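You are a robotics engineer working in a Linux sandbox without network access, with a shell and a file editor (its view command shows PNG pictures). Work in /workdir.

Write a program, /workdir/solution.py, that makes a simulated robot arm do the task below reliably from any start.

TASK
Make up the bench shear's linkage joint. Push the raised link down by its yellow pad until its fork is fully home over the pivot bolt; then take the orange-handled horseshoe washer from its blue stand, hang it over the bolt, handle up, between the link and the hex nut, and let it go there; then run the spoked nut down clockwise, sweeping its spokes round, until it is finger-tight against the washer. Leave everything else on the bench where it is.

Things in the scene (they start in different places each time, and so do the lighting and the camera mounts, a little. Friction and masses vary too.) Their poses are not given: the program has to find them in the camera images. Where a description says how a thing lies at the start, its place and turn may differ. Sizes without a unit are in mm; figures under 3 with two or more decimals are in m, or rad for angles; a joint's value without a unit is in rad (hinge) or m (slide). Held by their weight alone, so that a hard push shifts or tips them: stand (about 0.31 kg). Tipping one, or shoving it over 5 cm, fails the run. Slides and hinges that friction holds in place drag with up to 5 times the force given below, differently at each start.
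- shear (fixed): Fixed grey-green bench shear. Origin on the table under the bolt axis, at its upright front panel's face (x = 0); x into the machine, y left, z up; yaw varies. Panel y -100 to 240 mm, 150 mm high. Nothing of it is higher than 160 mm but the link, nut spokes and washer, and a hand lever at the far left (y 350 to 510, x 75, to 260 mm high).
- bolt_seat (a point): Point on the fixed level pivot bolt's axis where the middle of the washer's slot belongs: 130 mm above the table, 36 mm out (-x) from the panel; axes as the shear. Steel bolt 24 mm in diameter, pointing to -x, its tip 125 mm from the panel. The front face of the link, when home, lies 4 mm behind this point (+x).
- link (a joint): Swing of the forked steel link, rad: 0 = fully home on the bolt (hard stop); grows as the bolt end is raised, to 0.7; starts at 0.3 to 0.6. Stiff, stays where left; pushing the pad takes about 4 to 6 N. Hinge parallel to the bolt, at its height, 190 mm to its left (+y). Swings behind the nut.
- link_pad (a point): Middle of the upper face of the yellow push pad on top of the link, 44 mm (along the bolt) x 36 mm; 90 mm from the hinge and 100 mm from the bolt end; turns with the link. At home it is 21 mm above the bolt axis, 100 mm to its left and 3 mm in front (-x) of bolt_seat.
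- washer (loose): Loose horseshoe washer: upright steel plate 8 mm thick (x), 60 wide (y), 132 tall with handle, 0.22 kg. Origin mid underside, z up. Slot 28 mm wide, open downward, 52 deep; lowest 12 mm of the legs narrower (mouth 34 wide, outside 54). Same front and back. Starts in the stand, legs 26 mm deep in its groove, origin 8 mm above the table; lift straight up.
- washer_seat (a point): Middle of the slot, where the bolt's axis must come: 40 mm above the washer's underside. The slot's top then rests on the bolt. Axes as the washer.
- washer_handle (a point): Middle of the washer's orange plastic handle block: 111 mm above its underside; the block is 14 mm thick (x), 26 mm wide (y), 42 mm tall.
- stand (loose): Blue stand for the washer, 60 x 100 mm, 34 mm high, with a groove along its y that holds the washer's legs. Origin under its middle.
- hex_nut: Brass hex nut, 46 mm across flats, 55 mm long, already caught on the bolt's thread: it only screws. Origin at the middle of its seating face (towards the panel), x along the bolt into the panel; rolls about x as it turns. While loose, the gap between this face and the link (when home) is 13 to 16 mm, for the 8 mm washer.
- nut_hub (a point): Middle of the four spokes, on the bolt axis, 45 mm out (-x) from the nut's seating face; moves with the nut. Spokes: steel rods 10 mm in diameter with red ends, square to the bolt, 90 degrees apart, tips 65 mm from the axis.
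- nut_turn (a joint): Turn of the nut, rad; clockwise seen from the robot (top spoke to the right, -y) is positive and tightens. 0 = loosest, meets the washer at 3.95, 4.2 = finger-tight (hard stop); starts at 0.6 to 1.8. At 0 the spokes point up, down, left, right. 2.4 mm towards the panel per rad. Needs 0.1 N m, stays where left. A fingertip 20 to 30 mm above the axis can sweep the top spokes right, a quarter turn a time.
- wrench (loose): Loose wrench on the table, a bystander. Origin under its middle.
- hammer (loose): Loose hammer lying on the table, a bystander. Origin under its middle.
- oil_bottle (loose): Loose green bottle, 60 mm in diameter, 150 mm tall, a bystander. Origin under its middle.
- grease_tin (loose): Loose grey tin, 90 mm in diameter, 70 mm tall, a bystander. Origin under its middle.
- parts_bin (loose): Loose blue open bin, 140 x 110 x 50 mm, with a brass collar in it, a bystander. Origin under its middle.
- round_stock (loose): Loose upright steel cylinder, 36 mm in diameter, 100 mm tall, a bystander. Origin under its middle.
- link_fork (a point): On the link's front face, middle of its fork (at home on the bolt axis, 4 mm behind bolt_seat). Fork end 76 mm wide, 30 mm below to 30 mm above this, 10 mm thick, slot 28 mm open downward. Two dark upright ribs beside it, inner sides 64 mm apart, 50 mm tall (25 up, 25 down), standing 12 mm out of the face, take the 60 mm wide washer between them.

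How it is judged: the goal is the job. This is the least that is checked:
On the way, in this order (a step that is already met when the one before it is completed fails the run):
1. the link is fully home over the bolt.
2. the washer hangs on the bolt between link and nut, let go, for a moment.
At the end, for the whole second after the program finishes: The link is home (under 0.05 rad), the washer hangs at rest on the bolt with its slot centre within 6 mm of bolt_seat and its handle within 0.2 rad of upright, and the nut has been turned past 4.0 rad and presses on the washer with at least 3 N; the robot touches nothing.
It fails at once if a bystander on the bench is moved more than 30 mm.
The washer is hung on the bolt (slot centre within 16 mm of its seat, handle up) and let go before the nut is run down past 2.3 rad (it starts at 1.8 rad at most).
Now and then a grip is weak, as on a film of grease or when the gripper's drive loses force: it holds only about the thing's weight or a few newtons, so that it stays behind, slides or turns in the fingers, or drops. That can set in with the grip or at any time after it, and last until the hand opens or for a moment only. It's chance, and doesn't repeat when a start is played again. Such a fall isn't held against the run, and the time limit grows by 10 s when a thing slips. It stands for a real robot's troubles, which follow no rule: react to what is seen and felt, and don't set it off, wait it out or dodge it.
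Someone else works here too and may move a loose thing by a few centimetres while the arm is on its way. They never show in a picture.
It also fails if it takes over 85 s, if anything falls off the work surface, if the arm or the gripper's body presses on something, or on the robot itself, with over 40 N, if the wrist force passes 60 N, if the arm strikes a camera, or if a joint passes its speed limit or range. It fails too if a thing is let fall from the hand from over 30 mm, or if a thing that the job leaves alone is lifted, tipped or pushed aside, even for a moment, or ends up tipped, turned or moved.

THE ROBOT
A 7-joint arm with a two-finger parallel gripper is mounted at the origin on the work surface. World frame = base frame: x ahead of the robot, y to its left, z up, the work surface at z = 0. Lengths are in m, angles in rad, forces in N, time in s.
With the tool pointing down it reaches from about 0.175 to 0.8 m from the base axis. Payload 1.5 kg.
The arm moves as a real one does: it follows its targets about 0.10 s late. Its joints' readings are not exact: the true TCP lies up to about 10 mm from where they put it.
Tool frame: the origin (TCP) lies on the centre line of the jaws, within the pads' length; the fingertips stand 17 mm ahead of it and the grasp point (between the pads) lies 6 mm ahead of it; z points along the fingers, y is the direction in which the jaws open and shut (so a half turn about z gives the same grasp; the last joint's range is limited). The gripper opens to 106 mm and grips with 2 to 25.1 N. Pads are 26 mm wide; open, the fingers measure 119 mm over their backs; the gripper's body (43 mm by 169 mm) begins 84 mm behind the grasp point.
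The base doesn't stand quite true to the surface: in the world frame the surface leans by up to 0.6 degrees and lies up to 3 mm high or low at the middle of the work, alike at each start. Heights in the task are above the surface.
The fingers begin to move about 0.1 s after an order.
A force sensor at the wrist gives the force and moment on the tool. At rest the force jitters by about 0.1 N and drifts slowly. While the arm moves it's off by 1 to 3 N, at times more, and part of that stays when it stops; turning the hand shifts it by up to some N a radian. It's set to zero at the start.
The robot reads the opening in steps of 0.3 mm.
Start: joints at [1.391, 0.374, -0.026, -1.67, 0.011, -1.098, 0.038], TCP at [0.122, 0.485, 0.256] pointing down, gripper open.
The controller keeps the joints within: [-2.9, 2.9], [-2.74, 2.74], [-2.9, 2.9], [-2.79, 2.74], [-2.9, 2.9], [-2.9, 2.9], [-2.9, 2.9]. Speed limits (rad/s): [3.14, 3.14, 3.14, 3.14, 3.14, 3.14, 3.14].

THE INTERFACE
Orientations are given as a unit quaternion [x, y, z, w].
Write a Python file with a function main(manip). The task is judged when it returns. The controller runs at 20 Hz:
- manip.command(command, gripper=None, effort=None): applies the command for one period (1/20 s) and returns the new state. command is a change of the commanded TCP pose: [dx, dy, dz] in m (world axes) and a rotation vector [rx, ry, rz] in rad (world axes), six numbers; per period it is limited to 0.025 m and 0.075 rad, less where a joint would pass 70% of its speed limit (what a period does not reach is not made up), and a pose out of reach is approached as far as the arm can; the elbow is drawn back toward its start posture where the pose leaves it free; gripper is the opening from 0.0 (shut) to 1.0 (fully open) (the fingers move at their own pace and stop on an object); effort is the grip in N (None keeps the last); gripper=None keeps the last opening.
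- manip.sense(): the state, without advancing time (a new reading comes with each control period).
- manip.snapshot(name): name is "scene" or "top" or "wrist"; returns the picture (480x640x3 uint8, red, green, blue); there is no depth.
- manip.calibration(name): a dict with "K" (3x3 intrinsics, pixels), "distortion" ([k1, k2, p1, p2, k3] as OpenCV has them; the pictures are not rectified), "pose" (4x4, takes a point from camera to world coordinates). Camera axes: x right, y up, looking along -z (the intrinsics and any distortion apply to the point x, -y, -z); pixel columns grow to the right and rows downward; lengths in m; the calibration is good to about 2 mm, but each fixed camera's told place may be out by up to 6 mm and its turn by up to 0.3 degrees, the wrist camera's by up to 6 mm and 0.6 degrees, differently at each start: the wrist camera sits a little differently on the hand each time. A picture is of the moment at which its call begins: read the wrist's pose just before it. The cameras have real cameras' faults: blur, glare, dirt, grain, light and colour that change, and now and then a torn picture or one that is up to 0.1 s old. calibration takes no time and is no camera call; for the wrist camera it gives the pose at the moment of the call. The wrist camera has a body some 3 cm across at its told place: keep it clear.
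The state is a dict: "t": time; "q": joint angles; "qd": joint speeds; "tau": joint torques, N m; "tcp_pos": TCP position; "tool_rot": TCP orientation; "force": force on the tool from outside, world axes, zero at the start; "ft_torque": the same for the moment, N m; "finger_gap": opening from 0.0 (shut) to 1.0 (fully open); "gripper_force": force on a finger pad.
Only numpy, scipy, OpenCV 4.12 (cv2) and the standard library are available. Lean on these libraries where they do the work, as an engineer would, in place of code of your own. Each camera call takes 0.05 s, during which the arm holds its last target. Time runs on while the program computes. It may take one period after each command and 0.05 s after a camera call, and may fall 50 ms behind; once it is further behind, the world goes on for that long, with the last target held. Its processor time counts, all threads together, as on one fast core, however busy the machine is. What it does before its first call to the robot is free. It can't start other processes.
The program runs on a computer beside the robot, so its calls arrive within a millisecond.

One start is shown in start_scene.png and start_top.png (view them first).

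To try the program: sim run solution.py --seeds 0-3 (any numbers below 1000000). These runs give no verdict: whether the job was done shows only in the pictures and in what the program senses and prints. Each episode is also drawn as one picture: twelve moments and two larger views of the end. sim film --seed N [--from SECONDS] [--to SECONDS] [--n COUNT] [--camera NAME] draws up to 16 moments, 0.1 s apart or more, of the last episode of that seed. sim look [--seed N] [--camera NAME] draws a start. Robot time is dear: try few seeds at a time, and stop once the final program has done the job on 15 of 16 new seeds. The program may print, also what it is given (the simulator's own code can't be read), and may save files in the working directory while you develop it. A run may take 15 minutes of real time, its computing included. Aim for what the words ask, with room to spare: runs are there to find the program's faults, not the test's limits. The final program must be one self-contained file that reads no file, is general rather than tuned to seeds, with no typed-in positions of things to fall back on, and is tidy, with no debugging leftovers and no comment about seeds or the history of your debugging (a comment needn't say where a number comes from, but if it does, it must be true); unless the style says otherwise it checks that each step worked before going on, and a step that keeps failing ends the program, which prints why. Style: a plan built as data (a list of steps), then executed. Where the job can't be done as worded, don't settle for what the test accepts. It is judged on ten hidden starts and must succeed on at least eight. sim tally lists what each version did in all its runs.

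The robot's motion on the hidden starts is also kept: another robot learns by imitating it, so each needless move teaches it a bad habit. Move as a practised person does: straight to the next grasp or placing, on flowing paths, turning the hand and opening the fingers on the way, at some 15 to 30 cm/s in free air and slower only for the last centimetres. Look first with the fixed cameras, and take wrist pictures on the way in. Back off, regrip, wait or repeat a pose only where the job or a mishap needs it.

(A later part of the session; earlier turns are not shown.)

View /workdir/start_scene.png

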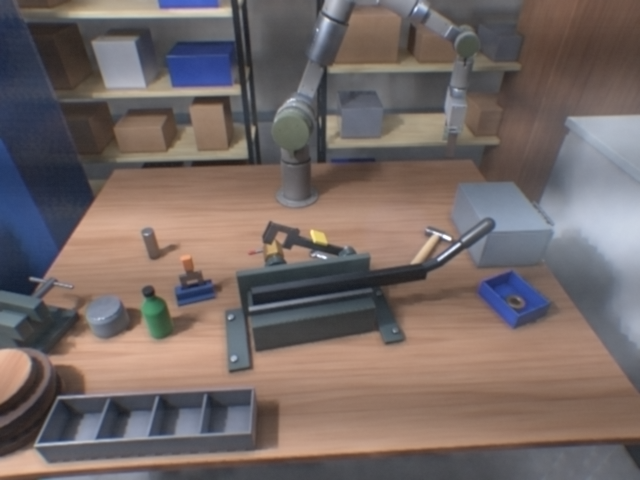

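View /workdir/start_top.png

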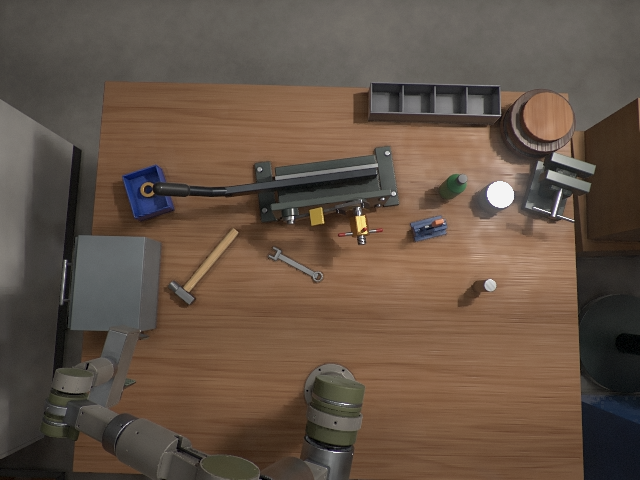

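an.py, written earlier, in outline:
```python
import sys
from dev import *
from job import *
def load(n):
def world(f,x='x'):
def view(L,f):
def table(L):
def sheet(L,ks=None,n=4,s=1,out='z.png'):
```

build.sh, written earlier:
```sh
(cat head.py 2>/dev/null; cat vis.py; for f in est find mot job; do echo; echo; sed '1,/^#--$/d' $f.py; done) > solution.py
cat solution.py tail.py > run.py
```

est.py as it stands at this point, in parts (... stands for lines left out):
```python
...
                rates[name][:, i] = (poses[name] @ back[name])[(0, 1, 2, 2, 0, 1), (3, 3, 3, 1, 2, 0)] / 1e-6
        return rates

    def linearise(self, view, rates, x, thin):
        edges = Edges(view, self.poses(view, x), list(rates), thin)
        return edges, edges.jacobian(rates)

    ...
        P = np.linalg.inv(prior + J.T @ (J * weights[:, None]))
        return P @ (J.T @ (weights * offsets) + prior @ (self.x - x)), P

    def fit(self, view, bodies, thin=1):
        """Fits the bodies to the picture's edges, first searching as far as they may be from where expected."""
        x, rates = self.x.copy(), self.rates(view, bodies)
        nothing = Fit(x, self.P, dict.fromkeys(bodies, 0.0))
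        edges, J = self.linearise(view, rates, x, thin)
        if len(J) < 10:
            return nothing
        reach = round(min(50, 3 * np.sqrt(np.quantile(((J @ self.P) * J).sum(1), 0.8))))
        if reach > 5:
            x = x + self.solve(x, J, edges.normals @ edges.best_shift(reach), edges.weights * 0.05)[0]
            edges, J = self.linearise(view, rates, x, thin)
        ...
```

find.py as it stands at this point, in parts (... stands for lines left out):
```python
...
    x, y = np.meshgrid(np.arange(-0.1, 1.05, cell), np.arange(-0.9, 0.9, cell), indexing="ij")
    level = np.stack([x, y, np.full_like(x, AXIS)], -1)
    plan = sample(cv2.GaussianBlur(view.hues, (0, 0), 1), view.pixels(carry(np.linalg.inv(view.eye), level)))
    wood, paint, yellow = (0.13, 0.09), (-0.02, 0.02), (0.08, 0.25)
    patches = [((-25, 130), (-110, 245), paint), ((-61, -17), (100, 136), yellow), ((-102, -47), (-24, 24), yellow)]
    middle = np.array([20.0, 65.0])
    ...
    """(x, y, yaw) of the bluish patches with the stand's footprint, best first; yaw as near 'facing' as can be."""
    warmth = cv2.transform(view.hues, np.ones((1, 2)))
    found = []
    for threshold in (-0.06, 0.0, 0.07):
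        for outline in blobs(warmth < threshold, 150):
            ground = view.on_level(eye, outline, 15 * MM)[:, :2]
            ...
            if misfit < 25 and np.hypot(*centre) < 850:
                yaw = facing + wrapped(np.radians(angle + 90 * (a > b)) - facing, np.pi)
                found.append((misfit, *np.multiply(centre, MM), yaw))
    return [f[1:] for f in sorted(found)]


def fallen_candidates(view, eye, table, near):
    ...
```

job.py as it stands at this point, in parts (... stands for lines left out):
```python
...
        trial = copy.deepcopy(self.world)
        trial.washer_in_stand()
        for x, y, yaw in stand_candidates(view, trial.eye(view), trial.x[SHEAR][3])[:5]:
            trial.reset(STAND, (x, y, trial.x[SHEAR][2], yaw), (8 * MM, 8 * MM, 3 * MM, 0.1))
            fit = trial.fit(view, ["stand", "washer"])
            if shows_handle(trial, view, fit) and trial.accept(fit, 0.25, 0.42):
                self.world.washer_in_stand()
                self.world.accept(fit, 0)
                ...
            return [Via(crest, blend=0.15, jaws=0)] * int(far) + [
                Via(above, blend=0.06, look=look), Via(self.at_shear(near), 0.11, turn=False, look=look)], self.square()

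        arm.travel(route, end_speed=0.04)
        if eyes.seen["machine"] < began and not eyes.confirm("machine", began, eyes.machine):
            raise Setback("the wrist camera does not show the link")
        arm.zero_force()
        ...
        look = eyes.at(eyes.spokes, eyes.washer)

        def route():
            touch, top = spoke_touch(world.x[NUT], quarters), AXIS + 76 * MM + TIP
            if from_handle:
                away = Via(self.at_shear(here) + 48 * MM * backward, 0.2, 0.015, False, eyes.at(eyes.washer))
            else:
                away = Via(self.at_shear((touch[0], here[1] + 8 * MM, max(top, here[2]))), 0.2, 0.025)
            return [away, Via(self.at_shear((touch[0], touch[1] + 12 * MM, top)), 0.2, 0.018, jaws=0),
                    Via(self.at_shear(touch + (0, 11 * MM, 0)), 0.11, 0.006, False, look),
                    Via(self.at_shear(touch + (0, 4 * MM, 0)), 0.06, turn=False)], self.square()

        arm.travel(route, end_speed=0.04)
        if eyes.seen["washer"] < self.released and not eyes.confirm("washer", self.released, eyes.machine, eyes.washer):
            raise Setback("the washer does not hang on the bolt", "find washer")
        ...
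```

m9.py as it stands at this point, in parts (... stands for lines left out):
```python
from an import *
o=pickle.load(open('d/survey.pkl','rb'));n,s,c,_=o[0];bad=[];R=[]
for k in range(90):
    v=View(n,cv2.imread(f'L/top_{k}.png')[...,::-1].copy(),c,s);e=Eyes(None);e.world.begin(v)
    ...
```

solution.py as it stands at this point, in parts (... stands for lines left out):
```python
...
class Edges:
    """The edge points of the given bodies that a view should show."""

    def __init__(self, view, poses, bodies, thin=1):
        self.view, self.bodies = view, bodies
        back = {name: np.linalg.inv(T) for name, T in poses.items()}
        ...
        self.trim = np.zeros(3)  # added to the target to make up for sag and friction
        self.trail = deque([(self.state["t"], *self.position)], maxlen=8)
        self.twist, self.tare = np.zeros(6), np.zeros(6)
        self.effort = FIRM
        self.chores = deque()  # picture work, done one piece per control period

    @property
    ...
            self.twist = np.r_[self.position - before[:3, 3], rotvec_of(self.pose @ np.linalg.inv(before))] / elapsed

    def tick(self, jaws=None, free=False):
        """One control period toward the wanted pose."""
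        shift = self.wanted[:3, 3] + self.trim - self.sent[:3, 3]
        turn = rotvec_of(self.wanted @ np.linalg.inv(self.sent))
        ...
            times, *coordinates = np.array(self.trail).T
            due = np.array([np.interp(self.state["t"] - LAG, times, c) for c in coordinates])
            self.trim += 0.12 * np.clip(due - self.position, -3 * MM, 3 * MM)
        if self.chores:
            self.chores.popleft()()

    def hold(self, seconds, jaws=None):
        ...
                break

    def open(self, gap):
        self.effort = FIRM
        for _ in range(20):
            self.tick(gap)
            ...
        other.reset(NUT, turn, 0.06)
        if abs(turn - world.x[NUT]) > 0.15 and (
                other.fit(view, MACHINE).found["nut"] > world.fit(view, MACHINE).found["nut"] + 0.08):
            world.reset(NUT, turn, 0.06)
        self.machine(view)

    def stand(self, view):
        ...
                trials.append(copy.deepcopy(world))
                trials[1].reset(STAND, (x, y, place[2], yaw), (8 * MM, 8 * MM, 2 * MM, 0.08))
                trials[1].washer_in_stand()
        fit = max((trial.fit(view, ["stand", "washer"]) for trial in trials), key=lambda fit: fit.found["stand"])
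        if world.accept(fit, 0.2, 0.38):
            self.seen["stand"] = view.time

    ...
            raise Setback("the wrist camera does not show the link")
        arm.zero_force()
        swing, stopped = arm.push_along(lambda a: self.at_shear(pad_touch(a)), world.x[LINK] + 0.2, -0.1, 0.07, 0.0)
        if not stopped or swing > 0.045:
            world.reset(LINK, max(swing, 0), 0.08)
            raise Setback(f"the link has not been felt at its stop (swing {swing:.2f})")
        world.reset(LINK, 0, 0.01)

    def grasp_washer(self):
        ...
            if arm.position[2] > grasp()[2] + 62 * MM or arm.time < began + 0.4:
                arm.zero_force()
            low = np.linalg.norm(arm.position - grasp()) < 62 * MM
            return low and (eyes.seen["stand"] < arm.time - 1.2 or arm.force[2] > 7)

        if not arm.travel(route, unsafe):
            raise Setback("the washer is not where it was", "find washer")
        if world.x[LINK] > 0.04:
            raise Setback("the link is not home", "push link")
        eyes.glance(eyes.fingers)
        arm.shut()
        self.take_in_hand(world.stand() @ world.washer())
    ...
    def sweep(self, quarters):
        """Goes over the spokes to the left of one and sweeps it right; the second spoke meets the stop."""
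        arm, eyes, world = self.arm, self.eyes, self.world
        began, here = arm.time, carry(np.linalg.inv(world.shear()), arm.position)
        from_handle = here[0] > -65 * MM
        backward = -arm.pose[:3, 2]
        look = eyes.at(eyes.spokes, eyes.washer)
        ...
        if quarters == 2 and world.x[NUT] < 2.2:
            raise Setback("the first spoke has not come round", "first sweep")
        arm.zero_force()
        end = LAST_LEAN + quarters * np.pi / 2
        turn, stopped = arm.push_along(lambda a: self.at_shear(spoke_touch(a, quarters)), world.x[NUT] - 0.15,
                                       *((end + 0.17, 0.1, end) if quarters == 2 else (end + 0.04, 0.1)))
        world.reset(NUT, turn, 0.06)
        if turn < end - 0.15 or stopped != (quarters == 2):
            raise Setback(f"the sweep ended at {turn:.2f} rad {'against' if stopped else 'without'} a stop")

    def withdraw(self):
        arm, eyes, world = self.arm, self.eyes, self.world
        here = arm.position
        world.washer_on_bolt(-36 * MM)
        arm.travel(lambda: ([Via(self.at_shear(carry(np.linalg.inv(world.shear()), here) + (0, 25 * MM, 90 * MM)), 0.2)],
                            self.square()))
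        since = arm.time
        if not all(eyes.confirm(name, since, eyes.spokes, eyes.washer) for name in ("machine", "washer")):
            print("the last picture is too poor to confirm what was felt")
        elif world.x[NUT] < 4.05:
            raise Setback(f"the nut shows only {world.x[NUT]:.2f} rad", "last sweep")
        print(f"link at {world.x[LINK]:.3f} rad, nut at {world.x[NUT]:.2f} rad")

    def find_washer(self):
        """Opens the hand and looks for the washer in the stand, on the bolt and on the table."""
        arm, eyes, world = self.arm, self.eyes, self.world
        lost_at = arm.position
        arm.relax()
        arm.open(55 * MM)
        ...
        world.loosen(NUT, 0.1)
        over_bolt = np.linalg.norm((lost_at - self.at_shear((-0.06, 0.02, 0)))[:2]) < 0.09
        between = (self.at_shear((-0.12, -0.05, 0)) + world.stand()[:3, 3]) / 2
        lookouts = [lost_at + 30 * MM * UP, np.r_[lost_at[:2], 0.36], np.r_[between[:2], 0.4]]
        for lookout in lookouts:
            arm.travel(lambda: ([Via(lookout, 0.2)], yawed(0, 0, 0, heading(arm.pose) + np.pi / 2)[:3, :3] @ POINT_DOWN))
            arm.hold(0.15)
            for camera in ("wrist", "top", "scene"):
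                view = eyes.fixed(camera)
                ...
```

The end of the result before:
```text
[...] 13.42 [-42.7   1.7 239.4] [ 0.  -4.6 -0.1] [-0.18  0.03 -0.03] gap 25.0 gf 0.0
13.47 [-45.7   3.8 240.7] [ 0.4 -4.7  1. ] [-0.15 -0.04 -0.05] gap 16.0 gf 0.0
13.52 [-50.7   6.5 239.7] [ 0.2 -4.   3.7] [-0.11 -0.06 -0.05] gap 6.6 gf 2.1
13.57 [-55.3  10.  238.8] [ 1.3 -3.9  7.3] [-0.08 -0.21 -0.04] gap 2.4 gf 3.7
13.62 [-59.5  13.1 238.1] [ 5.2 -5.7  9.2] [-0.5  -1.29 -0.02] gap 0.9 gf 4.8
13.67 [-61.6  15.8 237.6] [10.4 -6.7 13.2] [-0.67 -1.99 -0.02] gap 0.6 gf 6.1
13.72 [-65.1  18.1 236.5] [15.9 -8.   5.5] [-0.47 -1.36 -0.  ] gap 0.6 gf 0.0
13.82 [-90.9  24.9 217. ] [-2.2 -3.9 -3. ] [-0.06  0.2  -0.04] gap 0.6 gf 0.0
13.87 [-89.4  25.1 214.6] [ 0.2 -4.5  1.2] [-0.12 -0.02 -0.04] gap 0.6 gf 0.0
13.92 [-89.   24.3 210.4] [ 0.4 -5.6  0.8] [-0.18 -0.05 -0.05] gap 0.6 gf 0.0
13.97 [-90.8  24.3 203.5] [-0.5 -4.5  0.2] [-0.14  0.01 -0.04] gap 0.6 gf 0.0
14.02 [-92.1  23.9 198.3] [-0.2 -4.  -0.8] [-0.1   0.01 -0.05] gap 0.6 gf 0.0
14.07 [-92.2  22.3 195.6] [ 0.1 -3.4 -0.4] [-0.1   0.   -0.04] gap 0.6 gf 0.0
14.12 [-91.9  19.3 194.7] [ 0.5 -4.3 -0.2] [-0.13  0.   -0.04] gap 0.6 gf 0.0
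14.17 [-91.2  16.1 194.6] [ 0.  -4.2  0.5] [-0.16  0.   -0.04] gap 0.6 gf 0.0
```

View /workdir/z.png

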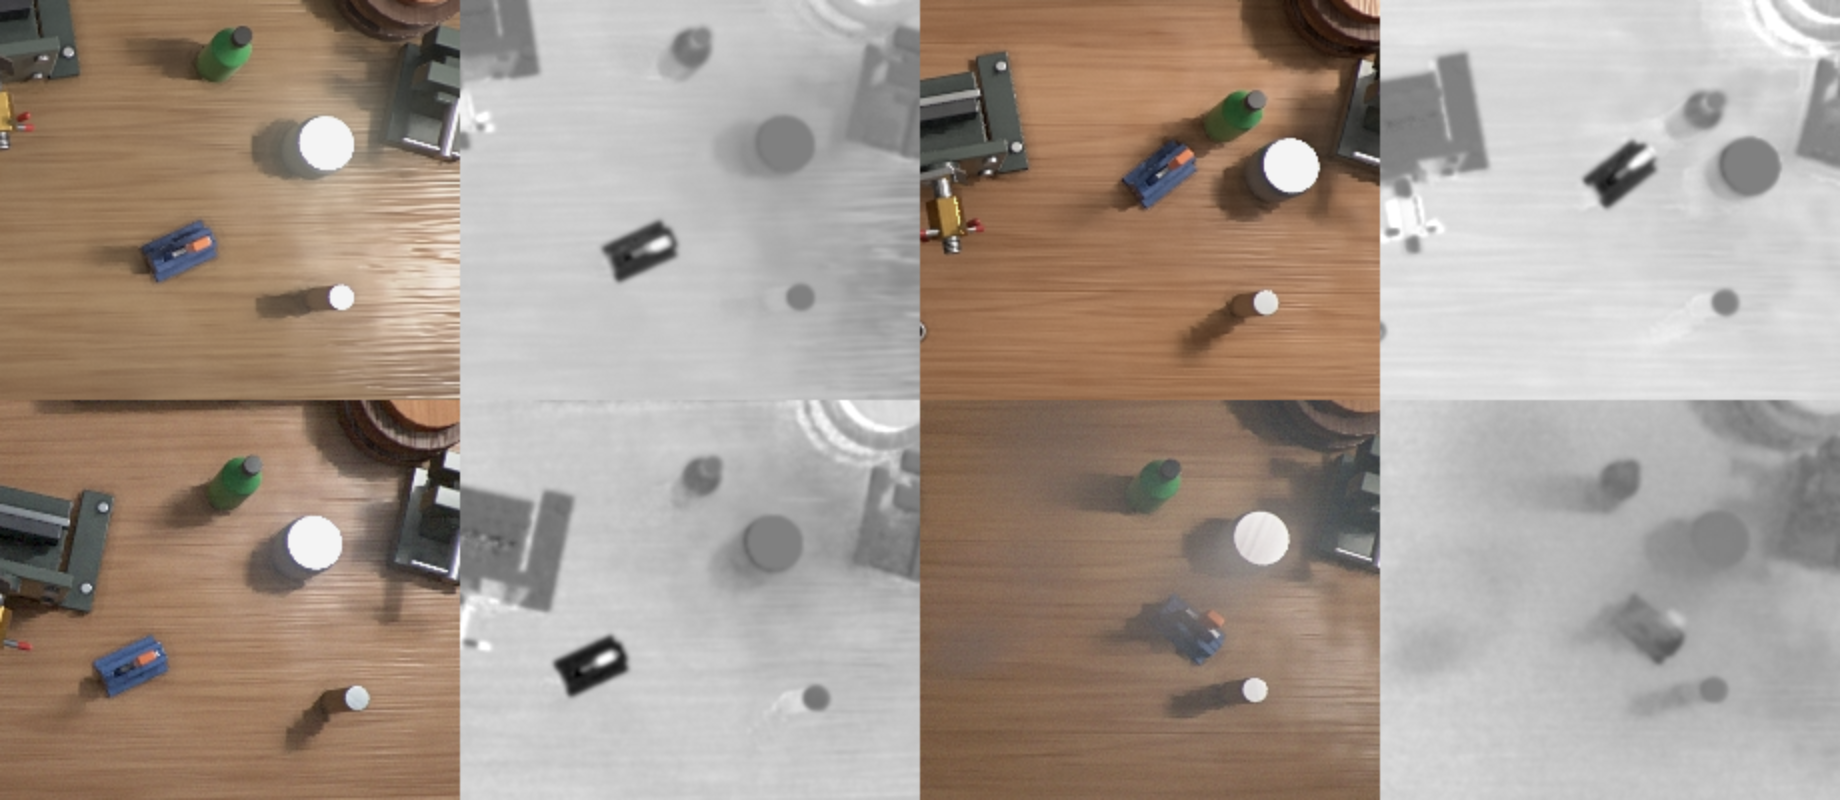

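```bash
cd /workdir; python3 - <<'E'
s=open('est.py').read()
s=s.replace("def fit(self, view, bodies, thin=1):","def fit(self, view, bodies, search=True):").replace("rates, x, thin)","rates, x)").replace("list(rates), thin)","list(rates))").replace("if reach > 5:","if search and reach > 5:")
open('est.py','w').write(s)
s=open('find.py').read()
s=s.replace("    wood, paint, yellow =","    plan = np.maximum(plan, -0.03)\n    wood, paint, yellow =")
s=s.replace("for threshold in (-0.06, 0.0, 0.07):","for threshold in np.arange(-0.08, 0.13, 0.025):")
s=s.replace('''    return [f[1:] for f in sorted(found)]
''','''    places = [f[1:] for f in sorted(found)]
    return [p for i, p in enumerate(places) if all(np.linalg.norm(np.subtract(p, q)[:2]) > 4 * MM for q in places[:i])]
''').replace("count=3","count=4")
open('find.py','w').write(s)
s=open('job.py').read()
s=s.replace('''[:5]:
            trial.reset''','''[:8]:
            trial.reset''').replace('''            fit = trial.fit(view, ["stand", "washer"])
            if shows''','''            fit = trial.fit(view, ["stand", "washer"], search=view.name == "wrist")
            if shows''')
s=s.replace('''            touch, top = spoke_touch(world.x[NUT], quarters), AXIS + 76 * MM + TIP
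''','''            touch = spoke_touch(world.x[NUT], quarters)
            top = AXIS + TIP + (98 if from_handle else 76) * MM  # over the handle, or over the spokes
''').replace("48 * MM * backward, 0.2, 0.015,","64 * MM * backward, 0.2, 0.022,")
s=s.replace("top)), 0.2, 0.018, jaws=0)","top)), 0.2, 0.022, jaws=0)")
s=s.replace("        arm.travel(route, end_speed=0.04)\n        if eyes.seen[\"washer\"] <","        arm.travel(route, end_speed=0.04)\n        if eyes.seen[\"washer\"] <")
open('job.py','w').write(s)
E
OMP_NUM_THREADS=1 python3 m9.py; cat > m10.py <<'E'
from an import *
import glob
for r in sorted(glob.glob('d/p[01]*'))+['d/survey.pkl']:
    o=pickle.load(open(r,'rb'))
    if 'survey' in r: T=View('top',o[0][3],o[0][2],o[0][1]);S=View('scene',o[1][3],o[1][2],o[1][1])
    else: T,S=[View(n,o[n][1][0],o[n][0],o['s']) for n in('top','scene')]
    e=Eyes(None);e.world.begin(T);e.find_shear(T);e.find_stand(T);a=e.world.x[STAND].copy();e.world.begin(S);print(a,e.find_stand(S),e.world.x[STAND])
E
python3 m10.py
```

```text
9 True True [ 0.66  0.02  0.13  0.5   1.68 -0.17 -0.26 -0.53  0.49  0.71  0.39]
34 True True [ 0.57 -0.03 -0.69  0.52  1.21  0.24 -0.23  0.02  0.68  0.49  0.55]
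69 True True [ 0.56 -0.06  0.05  0.41  1.54 -0.02 -0.26  0.13  0.48  0.59  0.59]
88 True False [ 0.64  0.17  0.08  0.49  0.75 -0.65 -0.12 -0.08  0.6   0.16  0.22]
[ 0.5069 -0.0794 -0.6865  0.2718  0.6018 -0.6506 -0.5595 -1.4678  0.4783  0.1553  0.2236]
[ 0.7266  0.1964  0.598   0.5963  1.8104  0.237  -0.0701  1.1968  0.7297  0.8045  0.847 ]
[ 0.4176 -0.1405  0.0004  0.2916] True [ 0.3994 -0.1417  0.0005  0.2045]
[ 0.4069 -0.184  -0.0001 -0.3564] True [ 0.415  -0.1929 -0.0002 -0.3105]
[ 0.4176 -0.1405  0.0004  0.2916] True [ 0.4011 -0.1417  0.0005  0.2107]
```

```bash
cd /workdir; cat > head.py <<'E'
"""Makes up the bench shear's linkage joint: link home, washer on the bolt, nut finger-tight.

The overhead camera finds the things by colour; from there edge models of the shear, the stand, the washer
and the robot's own fingers are fitted to wrist pictures taken on the move. Contacts are judged by wrist force.
The job itself is the list PLAN at the end of the file.
"""
E
python3 - <<'E'
s=open('job.py').read()
s=s.replace('''        fit = max((trial.fit(view, ["stand", "washer"]) for trial in trials), key=lambda fit: fit.found["stand"])
        if world.accept(fit, 0.2, 0.38):''','''        fits = [trial.fit(view, ["stand", "washer"]) for trial in trials]
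        has_moved = fits[-1].found["stand"] > fits[0].found["stand"] + 0.08
        if world.accept(fits[-1] if has_moved else fits[0], 0.2, 0.38):''')
s=s.replace('''trial.x[SHEAR][3])[:8]:
''','''trial.x[SHEAR][3])[:8]:
            if yaw < np.arctan2(y, x) - 1.05:  # beyond the last joint's range: take it from its other face
                yaw += np.pi
''')
s=s.replace('''            return low and (eyes.seen["stand"] < arm.time - 1.2 or arm.force[2] > 7)

        if not arm.travel(route, unsafe):
            raise Setback("the washer is not where it was", "find washer")
        if world.x[LINK] > 0.04:
            raise Setback("the link is not home", "push link")
''','''            return low and (eyes.seen["stand"] < arm.time - 1.2 or arm.force[2] > 7)

        if not arm.travel(route, lambda: unsafe() or world.x[LINK] > 0.04):
            if world.x[LINK] > 0.04:
                raise Setback("the link does not look home", "push link")
            raise Setback("the washer is not where it was", "find washer")
''').replace("world.reset(LINK, 0, 0.01)","world.reset(LINK, 0, 0.02)")
s=s.replace("world.reset(NUT, turn, 0.06)\n        if turn < end","world.reset(NUT, min(turn, NUT_TIGHT), 0.06)\n        if turn < end")
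s=s.replace('''        began, here = arm.time, carry(np.linalg.inv(world.shear()), arm.position)
        from_handle''','''        here = carry(np.linalg.inv(world.shear()), arm.position)
        from_handle''')
s=s.replace('''        end = LAST_LEAN + quarters * np.pi / 2
        turn, stopped = arm.push_along(lambda a: self.at_shear(spoke_touch(a, quarters)), world.x[NUT] - 0.15,
                                       *((end + 0.17, 0.1, end) if quarters == 2 else (end + 0.04, 0.1)))
''','''        end, final = LAST_LEAN + quarters * np.pi / 2, quarters == 2
        turn, stopped = arm.push_along(lambda a: self.at_shear(spoke_touch(a, quarters)), world.x[NUT] - 0.15,
                                       end + (0.17 if final else 0.04), 0.1, end if final else None)
        print(f"nut swept to {turn:.2f} rad, pressing with {np.linalg.norm(arm.force):.0f} N")
''').replace("stopped != (quarters == 2)","stopped != final")
s=s.replace('''        if not stopped or swing > 0.045:''','''        print(f"link pushed to {swing:.3f} rad, pressing with {np.linalg.norm(arm.force):.0f} N")
        if not stopped or swing > 0.045:''')
a=s.index('    def withdraw');b=s.index('    def find_washer')
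s=s[:a]+'''    def withdraw(self):
        arm, eyes, world = self.arm, self.eyes, self.world
        clear = arm.position + world.shear()[:3, :3] @ (0, 25 * MM, 90 * MM)
        world.washer_on_bolt(-36 * MM)
        arm.travel(lambda: ([Via(clear, 0.2)], self.square()))
        since = arm.time
        if not all(eyes.confirm(name, since, eyes.spokes, eyes.washer) for name in ("machine", "washer")):
            print("the last pictures do not confirm what was felt")
        elif world.x[NUT] < 4.05:
            raise Setback(f"the nut shows only {world.x[NUT]:.2f} rad", "last sweep")
        else:
            washer = world.washer()
            off_seat = np.linalg.norm(carry(washer, 40 * MM * UP) - (-36 * MM, 0, AXIS))
            print(f"seen: link {world.x[LINK]:.3f} rad, nut {world.x[NUT]:.2f} rad, "
                  f"washer {off_seat / MM:.1f} mm from its seat and leaning {np.arccos(washer[2, 2]):.2f} rad")

'''+s[b:]
s=s.replace('''        lookouts = [lost_at + 30 * MM * UP, np.r_[lost_at[:2], 0.36], np.r_[between[:2], 0.4]]
        for lookout in lookouts:
            arm.travel(lambda: ([Via(lookout, 0.2)], yawed(0, 0, 0, heading(arm.pose) + np.pi / 2)[:3, :3] @ POINT_DOWN))
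''','''        upright = yawed(0, 0, 0, heading(arm.pose) + np.pi / 2)[:3, :3] @ POINT_DOWN
        for lookout in (lost_at + 30 * MM * UP, np.r_[lost_at[:2], 0.36], np.r_[between[:2], 0.4]):
            arm.travel(lambda: ([Via(lookout, 0.2)], upright))
''')
open('job.py','w').write(s)
s=open('mot.py').read()
s=s.replace('''        if self.chores:
            self.chores.popleft()()''','''        self.steady = self.steady + 1 if np.linalg.norm(turn) < 0.004 else 0
        astray = rotvec_of(self.pose @ np.linalg.inv(self.wanted))
        if free and self.steady > 5 and np.linalg.norm(astray) > 0.012:  # the controller has cut a turn short
            self.sent[:3, :3] = frame(rotvec=astray)[:3, :3] @ self.sent[:3, :3]
            self.steady = 0
        if self.chores:
            self.chores.popleft()()''').replace("        self.effort = FIRM\n        self.chores","        self.effort, self.steady = FIRM, 0\n        self.chores")
s=s.replace('"""One control period toward the wanted pose."""','"""One control period toward the wanted pose; in free air, what the arm falls short by is made up."""')
open('mot.py','w').write(s)
s=open('vis.py').read()
s=s.replace("poses, bodies, thin=1)","poses, bodies)").replace("[::thin]","")
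open('vis.py','w').write(s)
s=open('an.py').read()
open('an.py','w').write(s)
E
sh build.sh; awk 'length>120{print FILENAME": "FNR}' solution.py; cat solution.py | sed -n '1,620p'
```

```bash
cd /workdir; sed -n '620,$p' solution.py | head -c 29000
```

```text
"""Makes up the bench shear's linkage joint: link home, washer on the bolt, nut finger-tight.

The overhead camera finds the things by colour; from there edge models of the shear, the stand, the washer
and the robot's own fingers are fitted to wrist pictures taken on the move. Contacts are judged by wrist force.
The job itself is the list PLAN at the end of the file.
"""
import copy
import itertools
from collections import Counter, deque
from functools import cached_property, partial
from typing import Callable, NamedTuple

import cv2
import numpy as np
from scipy.spatial import ConvexHull
from scipy.spatial.transform import Rotation

MM = 0.001
DT = 0.05
UP = np.array([0.0, 0.0, 1.0])
AXIS = 130 * MM
HANDLE = 111 * MM * UP


# ---------------------------------------------------------------- frames

def frame(shift=(0, 0, 0), rotvec=(0, 0, 0)):
    T = np.eye(4)
    T[:3, :3] = cv2.Rodrigues(np.array(rotvec, float))[0]
    T[:3, 3] = shift
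    return T


def yawed(x, y, z, yaw):
    return frame((x, y, z), (0, 0, yaw))


def carry(T, points):
    return np.asarray(points) @ T[:3, :3].T + T[:3, 3]


def rotvec_of(R):
    return Rotation.from_matrix(R[:3, :3]).as_rotvec()


def tool_frame(state):
    return frame(state["tcp_pos"], Rotation.from_quat(state["tool_rot"]).as_rotvec())


def wrapped(angle, period=2 * np.pi):
    return (angle + period / 2) % period - period / 2


def unit(v):
    return v / (np.linalg.norm(v, axis=-1, keepdims=True) + 1e-12)


# ---------------------------------------------------------------- shapes (mm)

def box(xs, ys, zs):
    return np.array(list(itertools.product(xs, ys, zs)), float)


def bevelled(xs, ys, zs, bevel):
    corners = box(xs, ys, zs)
    inward = bevel * np.sign(corners.mean(0) - corners)
    return np.vstack([corners + inward * (1 - axis) for axis in np.eye(3)])


def rod(xs, radius, sides=12, y=0, z=0, phase=0.0):
    """Prism along x."""
    angles = phase + np.arange(sides) * 2 * np.pi / sides
    return np.array([(x, y + radius * np.sin(a), z + radius * np.cos(a)) for x in xs for a in angles])


def spoke(quarter, rings):
    """Rod square to the nut's axis, given as (distance from the axis, radius) rings."""
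    angles = np.arange(8) * np.pi / 4
    points = [(-45 + r * np.cos(a), r * np.sin(a), d) for d, r in rings for a in angles]
    return carry(frame(rotvec=(quarter * np.pi / 2, 0, 0)), points)


class Shape:
    """A rigid body made of convex parts: points on its edges, and its faces for hiding tests.

    The 'blank' parts only hide what is behind them.
    """

    def __init__(self, parts, blank=(), step=5.0, creases=True):
        hulls = [ConvexHull(p) for p in [*parts, *blank]]
        planes = [np.unique(h.equations.round(5), axis=0) for h in hulls]
        rows = []
        for i, hull in enumerate(hulls[:len(parts)]):
            for f, neighbours in enumerate(hull.neighbors):
                for g in neighbours[neighbours > f]:
                    n1, n2 = hull.equations[[f, g], :3]
                    if n1 @ n2 > 0.9999:
                        continue
                    a, b = hull.points[np.intersect1d(hull.simplices[f], hull.simplices[g])]
                    length = np.linalg.norm(b - a)
                    count = max(1, round(length / step))
                    for p in a + np.outer((np.arange(count) + 0.5) / count, b - a):
                        if all((q[:, :3] @ p + q[:, 3]).max() > 0.2 for j, q in enumerate(planes) if j != i):
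                            rows.append([*p * MM, *(b - a) / length, *n1, *n2, min(1, length / count / step)])
        rows = np.array(rows).reshape(-1, 13)
        self.points, self.tangents, self.n1, self.n2 = np.split(rows[:, :12], 4, axis=1)
        self.weights = rows[:, 12]
        self.sharp = creases & ((self.n1 * self.n2).sum(1) < 0.6)
        corners = np.vstack([*parts, *blank]) * MM
        self.centre = (corners.min(0) + corners.max(0)) / 2
        self.radius = np.linalg.norm(corners - self.centre, axis=1).max()
        self.planes = (np.vstack(planes) * [1, 1, 1, MM]).astype(np.float32)
        self.starts = np.cumsum([0] + [len(p) for p in planes[:-1]])

    def facing(self, eye):
        """Indices of the points on outlines and on creases turned to the eye."""
        sight = eye - self.points
        a, b = (sight * self.n1).sum(1) > 0, (sight * self.n2).sum(1) > 0
        return np.flatnonzero((a != b) | (a & b & self.sharp))

    def clearance(self, points):
        """Lower bound of the least distance from the points to the body."""
        return np.maximum.reduceat(points @ self.planes[:, :3].T + self.planes[:, 3], self.starts, axis=1).min()

    def hides(self, eye, points):
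        sight = unit(points - eye)
        near = np.sum((self.centre - eye) ** 2) - (sight @ (self.centre - eye)) ** 2 < self.radius ** 2
        rays = (points - eye - 1.5 * MM * sight)[near].astype(np.float32)
        rate = rays @ self.planes[:, :3].T + np.float32(1e-12)
        t = -(self.planes[:, :3] @ eye + self.planes[:, 3] + 0.1 * MM).astype(np.float32) / rate
        enter = np.maximum.reduceat(t * (rate < 0), self.starts, axis=1)
        leave = np.minimum.reduceat(np.where(rate > 0, t, 1), self.starts, axis=1)
        near[near] = (np.maximum(enter, 0) < np.minimum(leave, 1)).any(1)
        return near


def finger(side):
    blade = np.vstack([box((-13, 13), (3.2, 6.3), (18,)), box((-13, 13), (3.2, 9.9), (-65,))])
    parts = [box((-12, 12), (0.3, 3.2), (-33, 17)), blade]
    carriage = box((-22, 22), (0, 28), (-95, -72))
    return Shape([p * [1, side, 1] for p in parts], [carriage * [1, side, 1]], step=2, creases=False)


HANDLE_BLOCK = bevelled((-7, 7), (-13, 13), (90, 132), 1.3)
SHAPES = {
    "shear": Shape([box((0, 18), (-100, 240), (0, 150)),
                    box((-4, 183), (-145, -95), (0, 10)), box((-4, 183), (235, 285), (0, 10)),
                    rod((-125, -22), 12, z=130),
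                    rod((-22, 0), 30, 16, z=130), rod((-22, 0), 24, 16, y=190, z=130)],
                   [box((18, 150), (-80, 220), (0, 70)), box((66, 84), (-60, 350), (70, 150))], step=6),
    "link": Shape([box((-61, -17), (-108, -72), (13, 21)),
                   box((-32, -22), (-152, 0), (-12, 12)), rod((-32, -22), 22, 16),
                   box((-32, -22), (-228, -152), (-30, 30)),
                   box((-44, -32), (-228, -222), (-25, 25)),
                   box((-44, -32), (-158, -152), (-25, 25))], step=4),
    "nut": Shape([rod((-55, 0), 26.56, 6)]
                 + [spoke(k, [(20, 5), (60, 5), (64, 3)]) for k in range(4)], step=4),
    "stand": Shape([box((-30, 30), (-50, 50), (0, 8)),
                    box((-15, -5), (-50, 50), (8, 34)), box((5, 15), (-50, 50), (8, 34)),
                    box((-5, 5), (-50, -32), (8, 34)), box((-5, 5), (32, 50), (8, 34))]),
    "washer": Shape([HANDLE_BLOCK,
                     box((-4, 4), (-30, 30), (52, 75)),
                     box((-4, 4), (-30, -14), (12, 52)), box((-4, 4), (14, 30), (12, 52)),
                     box((-4, 4), (-27, -17), (0, 12)), box((-4, 4), (17, 27), (0, 12))],
                    [box((-4, 4), (-10, 10), (75, 90))], step=3),
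    "finger_a": finger(1),
    "finger_b": finger(-1),
}


# ---------------------------------------------------------------- pictures

LOGARITHM = np.log(np.arange(256, dtype=np.float32) + 25)
OPPONENT = np.array([[0.25, 0.3, 0.2], [2.0, -2.0, 0.0], [0.0, 1.3, -1.3]])  # light, red-green, green-blue


class View:
    """One picture with its camera; 'eye' takes camera (z ahead, y down) to world coordinates."""

    def __init__(self, name, image, calibration, state, twist=np.zeros(6)):
        self.name, self.rgb, self.time = name, image, state["t"]
        self.K, self.distortion = np.array(calibration["K"]), np.array(calibration["distortion"])
        self.eye = np.array(calibration["pose"]) @ np.diag([1.0, -1, -1, 1])
        self.tool, self.gap, self.twist = tool_frame(state), state["finger_gap"] * 106 * MM, twist
        self.tones = cv2.GaussianBlur(cv2.transform(cv2.LUT(image, LOGARITHM), OPPONENT), (5, 5), 0.9)
        grain = self.tones[2::8, ::8] - self.tones[:-2:8, ::8]
        self.faint = 0.03 + 2 * float(np.median(np.linalg.norm(grain, axis=2)))

    def pixels(self, points):
        """Projects points given in camera coordinates."""
        k1, k2, p1, p2, k3 = self.distortion
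        depth = np.maximum(points[..., 2], 0.01)
        x, y = np.clip(points[..., 0] / depth, -1.3, 1.3), np.clip(points[..., 1] / depth, -1.3, 1.3)
        r2 = x * x + y * y
        k = 1 + r2 * (k1 + r2 * (k2 + r2 * k3))
        u = x * k + 2 * p1 * x * y + p2 * (r2 + 2 * x * x)
        v = y * k + 2 * p2 * x * y + p1 * (r2 + 2 * y * y)
        return np.stack([self.K[0, 0] * u + self.K[0, 2], self.K[1, 1] * v + self.K[1, 2]], -1)

    @cached_property
    def hues(self):
        """Red-green and green-blue contrast of each pixel, free of brightness."""
        rgb = cv2.GaussianBlur(self.rgb, (3, 3), 0).astype(np.float32)
        mixed = cv2.transform(rgb, np.array([[1.0, -1, 0], [0, 1, -1], [1, 1, 1]]))
        return mixed[..., :2] / (mixed[..., 2:] + 30)

    @cached_property
    def orange(self):
        """How orange each pixel is, in a measure that holds up in both shade and glare."""
        rgb = cv2.GaussianBlur(self.rgb, (3, 3), 0).astype(np.float32)
        mixed = cv2.transform(rgb, np.array([[1.0, -0.6, -0.4], [1, 1, 1]]))
        return mixed[..., 0] / np.sqrt(mixed[..., 1] + 30)

    @cached_property
    def edge_maps(self):
        """Half-size maps of edge strength (0..1) for eight edge directions."""
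        half = cv2.pyrDown(self.tones)
        gx, gy = cv2.Sobel(half, cv2.CV_32F, 1, 0), cv2.Sobel(half, cv2.CV_32F, 0, 1)
        xx, yy, xy = (cv2.transform(a * b, np.ones((1, 3))) for a, b in ((gx, gx), (gy, gy), (gx, gy)))
        total = xx + yy + (5 * self.faint) ** 2
        c, s = (xx - yy) / total, 2 * xy / total
        return np.array([np.maximum(cv2.addWeighted(c, np.cos(a), s, np.sin(a), 0), 0) ** 2
                         for a in np.arange(8) * np.pi / 4])

    def on_level(self, eye, pixels, z):
        """Where the rays through the pixels meet the level plane at height z."""
        flat = cv2.undistortPoints(np.array(pixels, float).reshape(-1, 1, 2), self.K, self.distortion)[:, 0]
        rays = np.c_[flat, np.ones(len(flat))] @ eye[:3, :3].T
        return eye[:3, 3] + rays * ((z - eye[2, 3]) / rays[:, 2:])


def sample(image, pixels):
    return cv2.remap(image, pixels.astype(np.float32), None, cv2.INTER_LINEAR, borderMode=cv2.BORDER_REPLICATE)


def inside(pixels, margin=4):
    return ((pixels > margin) & (pixels < np.array([639, 479]) - margin)).all(-1)


class Edges:
    """The edge points of the given bodies that a view should show."""

    def __init__(self, view, poses, bodies):
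        self.view, self.bodies = view, bodies
        back = {name: np.linalg.inv(T) for name, T in poses.items()}
        pixels, normals, weights = [], [], []
        picks = [SHAPES[name].facing(back[name][:3, 3]) for name in bodies]
        picks = [i[inside(view.pixels(carry(poses[name], SHAPES[name].points[i])))] for name, i in zip(bodies, picks)]
        seen = np.vstack([carry(poses[name], SHAPES[name].points[i]) for name, i in zip(bodies, picks)])
        clear = np.ones(len(seen), bool)
        for name, T in back.items():
            if clear.any():
                clear[clear] = ~SHAPES[name].hides(T[:3, 3], carry(T, seen[clear]))
        for name, i, keep in zip(bodies, picks, np.split(clear, np.cumsum([len(i) for i in picks]))):
            shape, i = SHAPES[name], i[keep]
            here = view.pixels(carry(poses[name], shape.points[i]))
            along = view.pixels(carry(poses[name], shape.points[i] + MM * shape.tangents[i])) - here
            scale = view.K[0, 0] * MM / carry(poses[name], shape.points[i])[:, 2]
            pixels.append(here)
            normals.append(unit(along)[:, ::-1] * [1, -1])
            weights.append(shape.weights[i] * np.minimum(1, 1.5 * np.linalg.norm(along, axis=1) / scale))
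        self.pixels, self.normals, self.weights = np.vstack(pixels), np.vstack(normals), np.concatenate(weights)
        self.seen = seen[clear]
        self.turns = np.round(np.arctan2(self.normals[:, 1], self.normals[:, 0]) / (np.pi / 8)).astype(int) % 8
        self.owner = np.repeat(bodies, [len(p) for p in pixels])

    def jacobian(self, rates):
        """Pixels along the normal per unit of each unknown, from the bodies' twists in the camera's frame."""
        p, n = self.seen, self.normals * self.view.K[0, 0]
        pull = np.c_[n, -(n * p[:, :2]).sum(1) / p[:, 2]] / p[:, 2:]
        wrench = np.c_[pull, np.cross(p, pull)]
        return np.vstack([wrench[self.owner == name] @ rates[name] for name in self.bodies])

    def profiles(self, reach):
        """Strength (0..1) and place of the picture's edges along each point's normal, out to +-reach pixels."""
        steps = np.arange(-reach - 2, reach + 3)
        line = self.pixels[:, None] + steps[:, None] * self.normals[:, None]
        side = 1.5 * (self.normals[:, ::-1] * [1, -1])[:, None]
        colour = sum(sample(self.view.tones, line + k * side) for k in (-1, 0, 1)) / 3
        slope = np.linalg.norm(colour[:, 2:] - colour[:, :-2], axis=2)
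        a, b, c = slope[:, :-2], slope[:, 1:-1], slope[:, 2:]
        peak = (b >= a) & (b > c)
        place = steps[2:-2] + np.where(peak, 0.5 * (a - c) / np.minimum(a - 2 * b + c, -1e-9), 0)
        return peak * b * b / (b * b + self.view.faint ** 2), place

    def best_shift(self, reach):
        """The shift in the picture, within +-reach pixels, that puts most points on like-turned edges."""
        r = reach // 2
        maps = np.pad(self.view.edge_maps, ((0, 0), (r, r), (r, r)))
        score = np.zeros((2 * r + 1, 2 * r + 1), np.float32)
        for (u, v), turn, weight in zip(np.round(self.pixels / 2).astype(int), self.turns, self.weights):
            score += weight * maps[turn, v:v + 2 * r + 1, u:u + 2 * r + 1]
        return 2.0 * (np.array(cv2.minMaxLoc(cv2.GaussianBlur(score, (0, 0), 0.6))[3]) - r)


# ---------------------------------------------------------------- estimation

SHEAR, LEAN, LINK, NUT = slice(0, 4), slice(4, 6), 6, 7
MOUNT, STAND, WASHER = slice(8, 14), slice(14, 18), slice(18, 24)
WOBBLE, AGE = slice(24, 30), 30
MACHINE, FINGERS = ["shear", "link", "nut"], ["finger_a", "finger_b"]
SEATED = 90 * MM  # height of the washer's underside when it hangs on the bolt
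NUT_TOUCH, NUT_TIGHT, NUT_LEAD = 3.95, 4.2, 2.4 * MM


def nut_face(turn):
    return -40 * MM - NUT_LEAD * (NUT_TOUCH - turn)


def gap_middle(turn):
    """Halfway between the nut's seating face and the link's front face."""
    return (nut_face(turn) - 32 * MM) / 2


def nut_frame(turn):
    return frame((nut_face(turn), 0, AXIS), (turn, 0, 0))


def link_frame(swing):
    return frame((0, 190 * MM, AXIS), (-swing, 0, 0))


class Fit(NamedTuple):
    x: np.ndarray
    P: np.ndarray
    found: dict  # for each body, the share of its edges that the picture shows


class World:
    """Kalman filter over the things' poses and the wrist camera's mount, fed by edge fits.

    Poses are kept in the frame of the arm's own readings, so that they can be reached as they are.
    The washer's pose is a correction to 'washer_base' in the frame of whatever holds it.
    WOBBLE and AGE (a camera's misplacement, a picture's delay) are new unknowns in each picture.
    """

    def __init__(self):
        self.x, self.P = np.zeros(31), np.eye(31) * 1e-10
        self.reset(MOUNT, 0, [4 * MM] * 3 + [0.006] * 3)
        self.reset(LEAN, 0, 0.009)
        self.washer_in_stand()
        self.last_hand = None

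    def reset(self, part, value, sigma):
        i = np.atleast_1d(np.arange(31)[part])
        self.x[i] = value
        self.P[i, :] = self.P[:, i] = 0
        self.P[i, i] = np.square(sigma)

    def loosen(self, part, sigma):
        i = np.atleast_1d(np.arange(31)[part])
        self.P[i, i] += np.square(sigma)

    def give_washer(self, holder, pose, sigma):
        """Pose in the holder's frame; sigma along and about the washer's axes at its handle."""
        self.holder, self.washer_base = holder, pose
        self.reset(WASHER, 0, sigma)

    def washer_in_stand(self):
        self.give_washer("stand", frame((0, 0, 8 * MM)), [1.5 * MM, 1.5 * MM, 0.2 * MM, 0.002, 0.015, 0.015])

    def washer_on_bolt(self, x):
        self.give_washer("shear", frame((x, 0, SEATED)), [2 * MM, 3 * MM, 0.5 * MM, 0.04, 0.02, 0.02])

    def on_table(self, place, x=None):
        """Pose of a thing at (x, y, z, yaw), leaning as the table does."""
        lean = (self.x if x is None else x)[LEAN]
        return frame(place[:3], (*lean, 0)) @ yawed(0, 0, 0, place[3])

    def shear(self):
        return self.on_table(self.x[SHEAR])

    def stand(self):
        return self.on_table(self.x[STAND])

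    def washer(self, x=None):
        """The washer's pose in its holder's frame."""
        nudge = (self.x if x is None else x)[WASHER]
        T = frame(nudge[:3] + HANDLE, nudge[3:])
        T[:3, 3] -= T[:3, :3] @ HANDLE
        return self.washer_base @ T

    def eye(self, view, x=None):
        x = self.x if x is None else x
        return view.eye @ frame(x[8:11], x[11:14]) if view.name == "wrist" else view.eye

    def poses(self, view, x=None):
        """Every body's pose in the camera's frame."""
        x = self.x if x is None else x
        camera = np.linalg.inv(self.eye(view, x))
        wobble = x[WOBBLE] + x[AGE] * view.twist
        shift = frame(wobble[:3] + view.tool[:3, 3], wobble[3:])
        shift[:3, 3] -= shift[:3, :3] @ view.tool[:3, 3]
        world = camera @ shift
        tool = (camera if view.name == "wrist" else world) @ view.tool
        shear = world @ self.on_table(x[SHEAR], x)
        poses = {"shear": shear,
                 "link": shear @ link_frame(x[LINK]),
                 "nut": shear @ nut_frame(x[NUT]),
                 "stand": world @ self.on_table(x[STAND], x),
                 "finger_a": tool @ frame((0, view.gap / 2, 0)),
                 "finger_b": tool @ frame((0, -view.gap / 2, 0))}
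        poses["washer"] = {**poses, "tool": tool, "table": world}[self.holder] @ self.washer(x)
        return poses

    def begin(self, view):
        """Opens the unknowns of a new picture; the arm's reading error drifts as the hand travels."""
        self.reset(AGE, 0, 0.03)
        if view.name != "wrist":
            self.reset(WOBBLE, 0, [7 * MM] * 3 + [0.008] * 3)
            return
        self.reset(WOBBLE, 0, [0.3 * MM] * 3 + [0.001] * 3)
        if self.last_hand is not None:
            step = np.linalg.inv(self.last_hand) @ view.tool
            travel = np.linalg.norm(step[:3, 3]) + 0.1 * np.linalg.norm(rotvec_of(step))
            self.loosen(SHEAR, 0.01 * travel)
            self.loosen(STAND, 0.01 * travel)
            self.loosen(LEAN, 0.01 * travel)
        self.last_hand = view.tool

    def rates(self, view, bodies):
        """Each body's twist in the camera's frame per unit of each unknown."""
        back = {name: np.linalg.inv(T) for name, T in self.poses(view).items()}
        rates = {name: np.zeros((6, 31)) for name in bodies}
        for i in range(31):
            poses = self.poses(view, self.x + 1e-6 * (np.arange(31) == i))
            for name in bodies:
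                rates[name][:, i] = (poses[name] @ back[name])[(0, 1, 2, 2, 0, 1), (3, 3, 3, 1, 2, 0)] / 1e-6
        return rates

    def linearise(self, view, rates, x):
        edges = Edges(view, self.poses(view, x), list(rates))
        return edges, edges.jacobian(rates)

    def solve(self, x, J, offsets, weights):
        """Step from x that best explains the edge offsets, and the covariance that goes with it."""
        prior = np.linalg.inv(self.P)
        P = np.linalg.inv(prior + J.T @ (J * weights[:, None]))
        return P @ (J.T @ (weights * offsets) + prior @ (self.x - x)), P

    def fit(self, view, bodies, search=True):
        """Fits the bodies to the picture's edges, first searching as far as they may be from where expected."""
        x, rates = self.x.copy(), self.rates(view, bodies)
        nothing = Fit(x, self.P, dict.fromkeys(bodies, 0.0))
        edges, J = self.linearise(view, rates, x)
        if len(J) < 10:
            return nothing
        reach = round(min(50, 3 * np.sqrt(np.quantile(((J @ self.P) * J).sum(1), 0.8))))
        if search and reach > 5:
            x = x + self.solve(x, J, edges.normals @ edges.best_shift(reach), edges.weights * 0.05)[0]
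            edges, J = self.linearise(view, rates, x)
        for widths in ((4, 2.5, 1.5), (1.5, 1, 0.8)):
            if widths[0] < 4:
                edges, J = self.linearise(view, rates, x)
            if len(J) < 10:
                return nothing
            strength, place = edges.profiles(round(2.2 * widths[0]))
            step, rows = np.zeros(31), np.arange(len(J))
            for width in np.repeat(widths, 2):
                match = strength * np.exp(-0.5 * ((place - (J @ step)[:, None]) / width) ** 2)
                best = match.argmax(1)
                found = match[rows, best] * edges.weights
                step, P = self.solve(x, J, place[rows, best], 0.12 * found)
            x = x + step
        own = {name: edges.owner == name for name in bodies}
        return Fit(x, (P + P.T) / 2, {name: found[i].sum() / (edges.weights[i].sum() + 3) for name, i in own.items()})

    def accept(self, fit, least, mean=0.0):
        """Takes over a fit if it found at least this share of each body's edges, and 'mean' over all."""
        shares = list(fit.found.values())
        good = min(shares) >= least and np.mean(shares) >= mean
        if good:
            self.x, self.P = fit.x, fit.P
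        return good


# ---------------------------------------------------------------- coarse search by colour

def shear_candidates(view, count=4):
    """Likeliest (x, y, yaw) of the shear: a plan of its colours matched over the arm's reach."""
    cell, half = 8 * MM, 30
    x, y = np.meshgrid(np.arange(-0.1, 1.05, cell), np.arange(-0.9, 0.9, cell), indexing="ij")
    level = np.stack([x, y, np.full_like(x, AXIS)], -1)
    plan = sample(cv2.GaussianBlur(view.hues, (0, 0), 1), view.pixels(carry(np.linalg.inv(view.eye), level)))
    plan = np.maximum(plan, -0.03)
    wood, paint, yellow = (0.13, 0.09), (-0.02, 0.02), (0.08, 0.25)
    patches = [((-25, 130), (-110, 245), paint), ((-61, -17), (100, 136), yellow), ((-102, -47), (-24, 24), yellow)]
    middle = np.array([20.0, 65.0])
    grid = np.stack(np.meshgrid(*[np.arange(-half, half + 1) * cell / MM] * 2, indexing="ij"), -1)
    found = []
    for yaw in np.radians(np.arange(-64, 65, 4)):
        R = yawed(0, 0, 0, yaw)[:2, :2]
        u, v = np.moveaxis(grid @ R + middle, -1, 0)
        template = np.zeros(grid.shape, np.float32)
        area = (np.abs(u - middle[0]) < 160) & (np.abs(v - middle[1]) < 225)
        for (x0, x1), (y0, y1), colour in patches:
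            patch = (u > x0) & (u < x1) & (v > y0) & (v < y1)
            template[patch] = np.subtract(colour, wood) * (1 if colour is paint else 3)
        template[area] -= template[area].mean(0)
        _, score, _, (j, i) = cv2.minMaxLoc(cv2.matchTemplate(plan, template * area[..., None], cv2.TM_CCORR))
        found.append((score, *(level[i + half, j + half, :2] - R @ middle * MM), yaw))
    return [f[1:] for f in sorted(found, reverse=True)[:count]]


def likeliest(view, colour_map, values, points_at):
    """The value for which points_at(value), in the camera's frame, lie most on the colour."""
    pixels = view.pixels(np.array([points_at(value) for value in values]))
    return values[(sample(colour_map, pixels) * inside(pixels)).sum(1).argmax()]


def guess_swing(view, shear):
    """The link's swing, from where its yellow pad shows."""
    pad = box((-54, -39, -24), (-103, -90, -77), (21,)) * MM
    return likeliest(view, view.hues[..., 1].copy(), np.arange(0.25, 0.66, 0.02),
                     lambda swing: carry(shear @ link_frame(swing), pad))


def guess_turn(view, shear, least):
    """The nut's turn, within a quarter turn above 'least', from where its red spoke ends show."""
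    ends = np.vstack([spoke(k, [(47, 1), (54, 1), (61, 1)]) for k in range(4)]) * MM
    return likeliest(view, np.maximum(view.hues[..., 0] - view.hues[..., 1], 0),
                     least + np.arange(0, np.pi / 2, 0.03), lambda turn: carry(shear @ nut_frame(turn), ends))


def handle_shows(view, washer, edge_share):
    """Whether the handle is where a pose in the camera's frame puts it.

    It must be more orange than the table and its surroundings; where glare takes that away, the edges decide.
    """
    outline = cv2.convexHull(np.round(view.pixels(carry(washer, HANDLE_BLOCK * MM))).astype(np.int32))
    within = cv2.fillConvexPoly(np.zeros(view.orange.shape, np.uint8), outline, 1)
    around = cv2.dilate(within, np.ones((19, 19), np.uint8)) > within
    if cv2.countNonZero(within) < 10:
        return False
    orange, wood = np.quantile(view.orange[within > 0], 0.7), np.quantile(view.orange[::8, ::8], 0.8)
    if orange > max(1.2 * np.quantile(view.orange[around], 0.7), 0.95 * wood):
        return True
    clipped = np.median(view.rgb[..., 0][within > 0]) > 245
    return orange > 0.45 * wood and edge_share > (0.33 if clipped else 0.5)


def handle_ends(view, washers):
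    """How sharply the orange stops at the upper and lower end of the handle's outline, for each pose."""
    outlines = view.pixels(np.array([carry(washer, HANDLE_BLOCK * MM) for washer in washers]))
    columns = outlines[..., 0].mean(1)[:, None] + np.arange(-8, 9)

    def row(v):
        return sample(view.orange, np.stack(np.broadcast_arrays(columns, v[:, None]), -1)).mean(1)

    upper, lower = outlines[..., 1].min(1), outlines[..., 1].max(1)
    steps = [np.maximum(row(upper + 3) - row(upper - 3), 0), np.maximum(row(lower - 3) - row(lower + 3), 0)]
    return np.sqrt(steps).sum(0)


def blobs(mask, least):
    mask = cv2.morphologyEx(mask.astype(np.uint8), cv2.MORPH_CLOSE, np.ones((5, 5), np.uint8))
    outlines = cv2.findContours(mask, cv2.RETR_EXTERNAL, cv2.CHAIN_APPROX_SIMPLE)[0]
    return [c[:, 0] for c in outlines if cv2.contourArea(c) >= least]


def stand_candidates(view, eye, facing):
    """(x, y, yaw) of the bluish patches with the stand's footprint, best first; yaw as near 'facing' as can be."""
    warmth = cv2.transform(view.hues, np.ones((1, 2)))
    found = []
    for threshold in np.arange(-0.08, 0.13, 0.025):
        for outline in blobs(warmth < threshold, 150):
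            ground = view.on_level(eye, outline, 15 * MM)[:, :2]
            centre, (a, b), angle = cv2.minAreaRect((ground / MM).astype(np.float32))
            misfit = np.hypot(min(a, b) - 60, max(a, b) - 104)
            if misfit < 25 and np.hypot(*centre) < 850:
                yaw = facing + wrapped(np.radians(angle + 90 * (a > b)) - facing, np.pi)
                found.append((misfit, *np.multiply(centre, MM), yaw))
    places = [f[1:] for f in sorted(found)]
    return [p for i, p in enumerate(places) if all(np.linalg.norm(np.subtract(p, q)[:2]) > 4 * MM for q in places[:i])]


def fallen_candidates(view, eye, table, near):
    """Poses of a washer lying flat or propped up, for each patch near a point that looks like its handle."""
    poses, wood = [], np.quantile(view.orange[::8, ::8], 0.75)
    for outline in [c for level in (1.2, 1.5) for c in blobs(view.orange > level * wood, 40)]:
        for height, pitch in ((7, 0.03), (40, 0.3), (8, -0.35), (41, 0)):
            top = view.on_level(eye, outline, table + (height + 5) * MM)[:, :2]
            centre, (a, b), angle = cv2.minAreaRect((top / MM).astype(np.float32))
            centre = np.multiply(centre, MM)
            if 17 < min(a, b) < 38 and 31 < max(a, b) < 56 and np.linalg.norm(centre - near[:2]) < 0.3:
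                for yaw in np.radians(angle + 90 * (b > a) + np.array([0, 180])):
                    poses.append(yawed(*centre, table + height * MM, yaw)
                                 @ frame(rotvec=(0, np.pi / 2 - pitch, 0)) @ frame(-HANDLE))
    return poses


# ---------------------------------------------------------------- motion

LAG = 0.11
FAST, ACCELERATION, TURN_RATE = 0.26, 0.7, 1.35
FIRM, LIGHT = 25.0, 5.0
TIP, HALF_FINGER = 17 * MM, 13 * MM
SENSOR = 0.15  # how far the force sensor sits behind the TCP
POINT_DOWN = np.array([[0.0, -1, 0], [-1, 0, 0], [0, 0, -1]])  # jaws along x, camera on the -y side


class Via(NamedTuple):
    """A point of a route, with what holds on the way to it."""
    position: np.ndarray
    speed: float = FAST
    blend: float = 0.0  # the corner is rounded from this far before the point
    turn: bool = True  # the hand may turn
    look: Callable = None  # takes a wrist picture; called about three times a second
    jaws: float = None  # opening, m


def heading(pose):
    """Direction of the tool's x axis on the table, continuous over the last joint's range."""
    azimuth = np.arctan2(pose[1, 3], pose[0, 3])
    return azimuth + wrapped(np.arctan2(pose[0, 1], -pose[1, 1]) - azimuth)


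def turned(start, goal, share):
    """Orientation on the way from start to goal, going round the way the last joint can."""
    swing = heading(goal) - heading(start)
```

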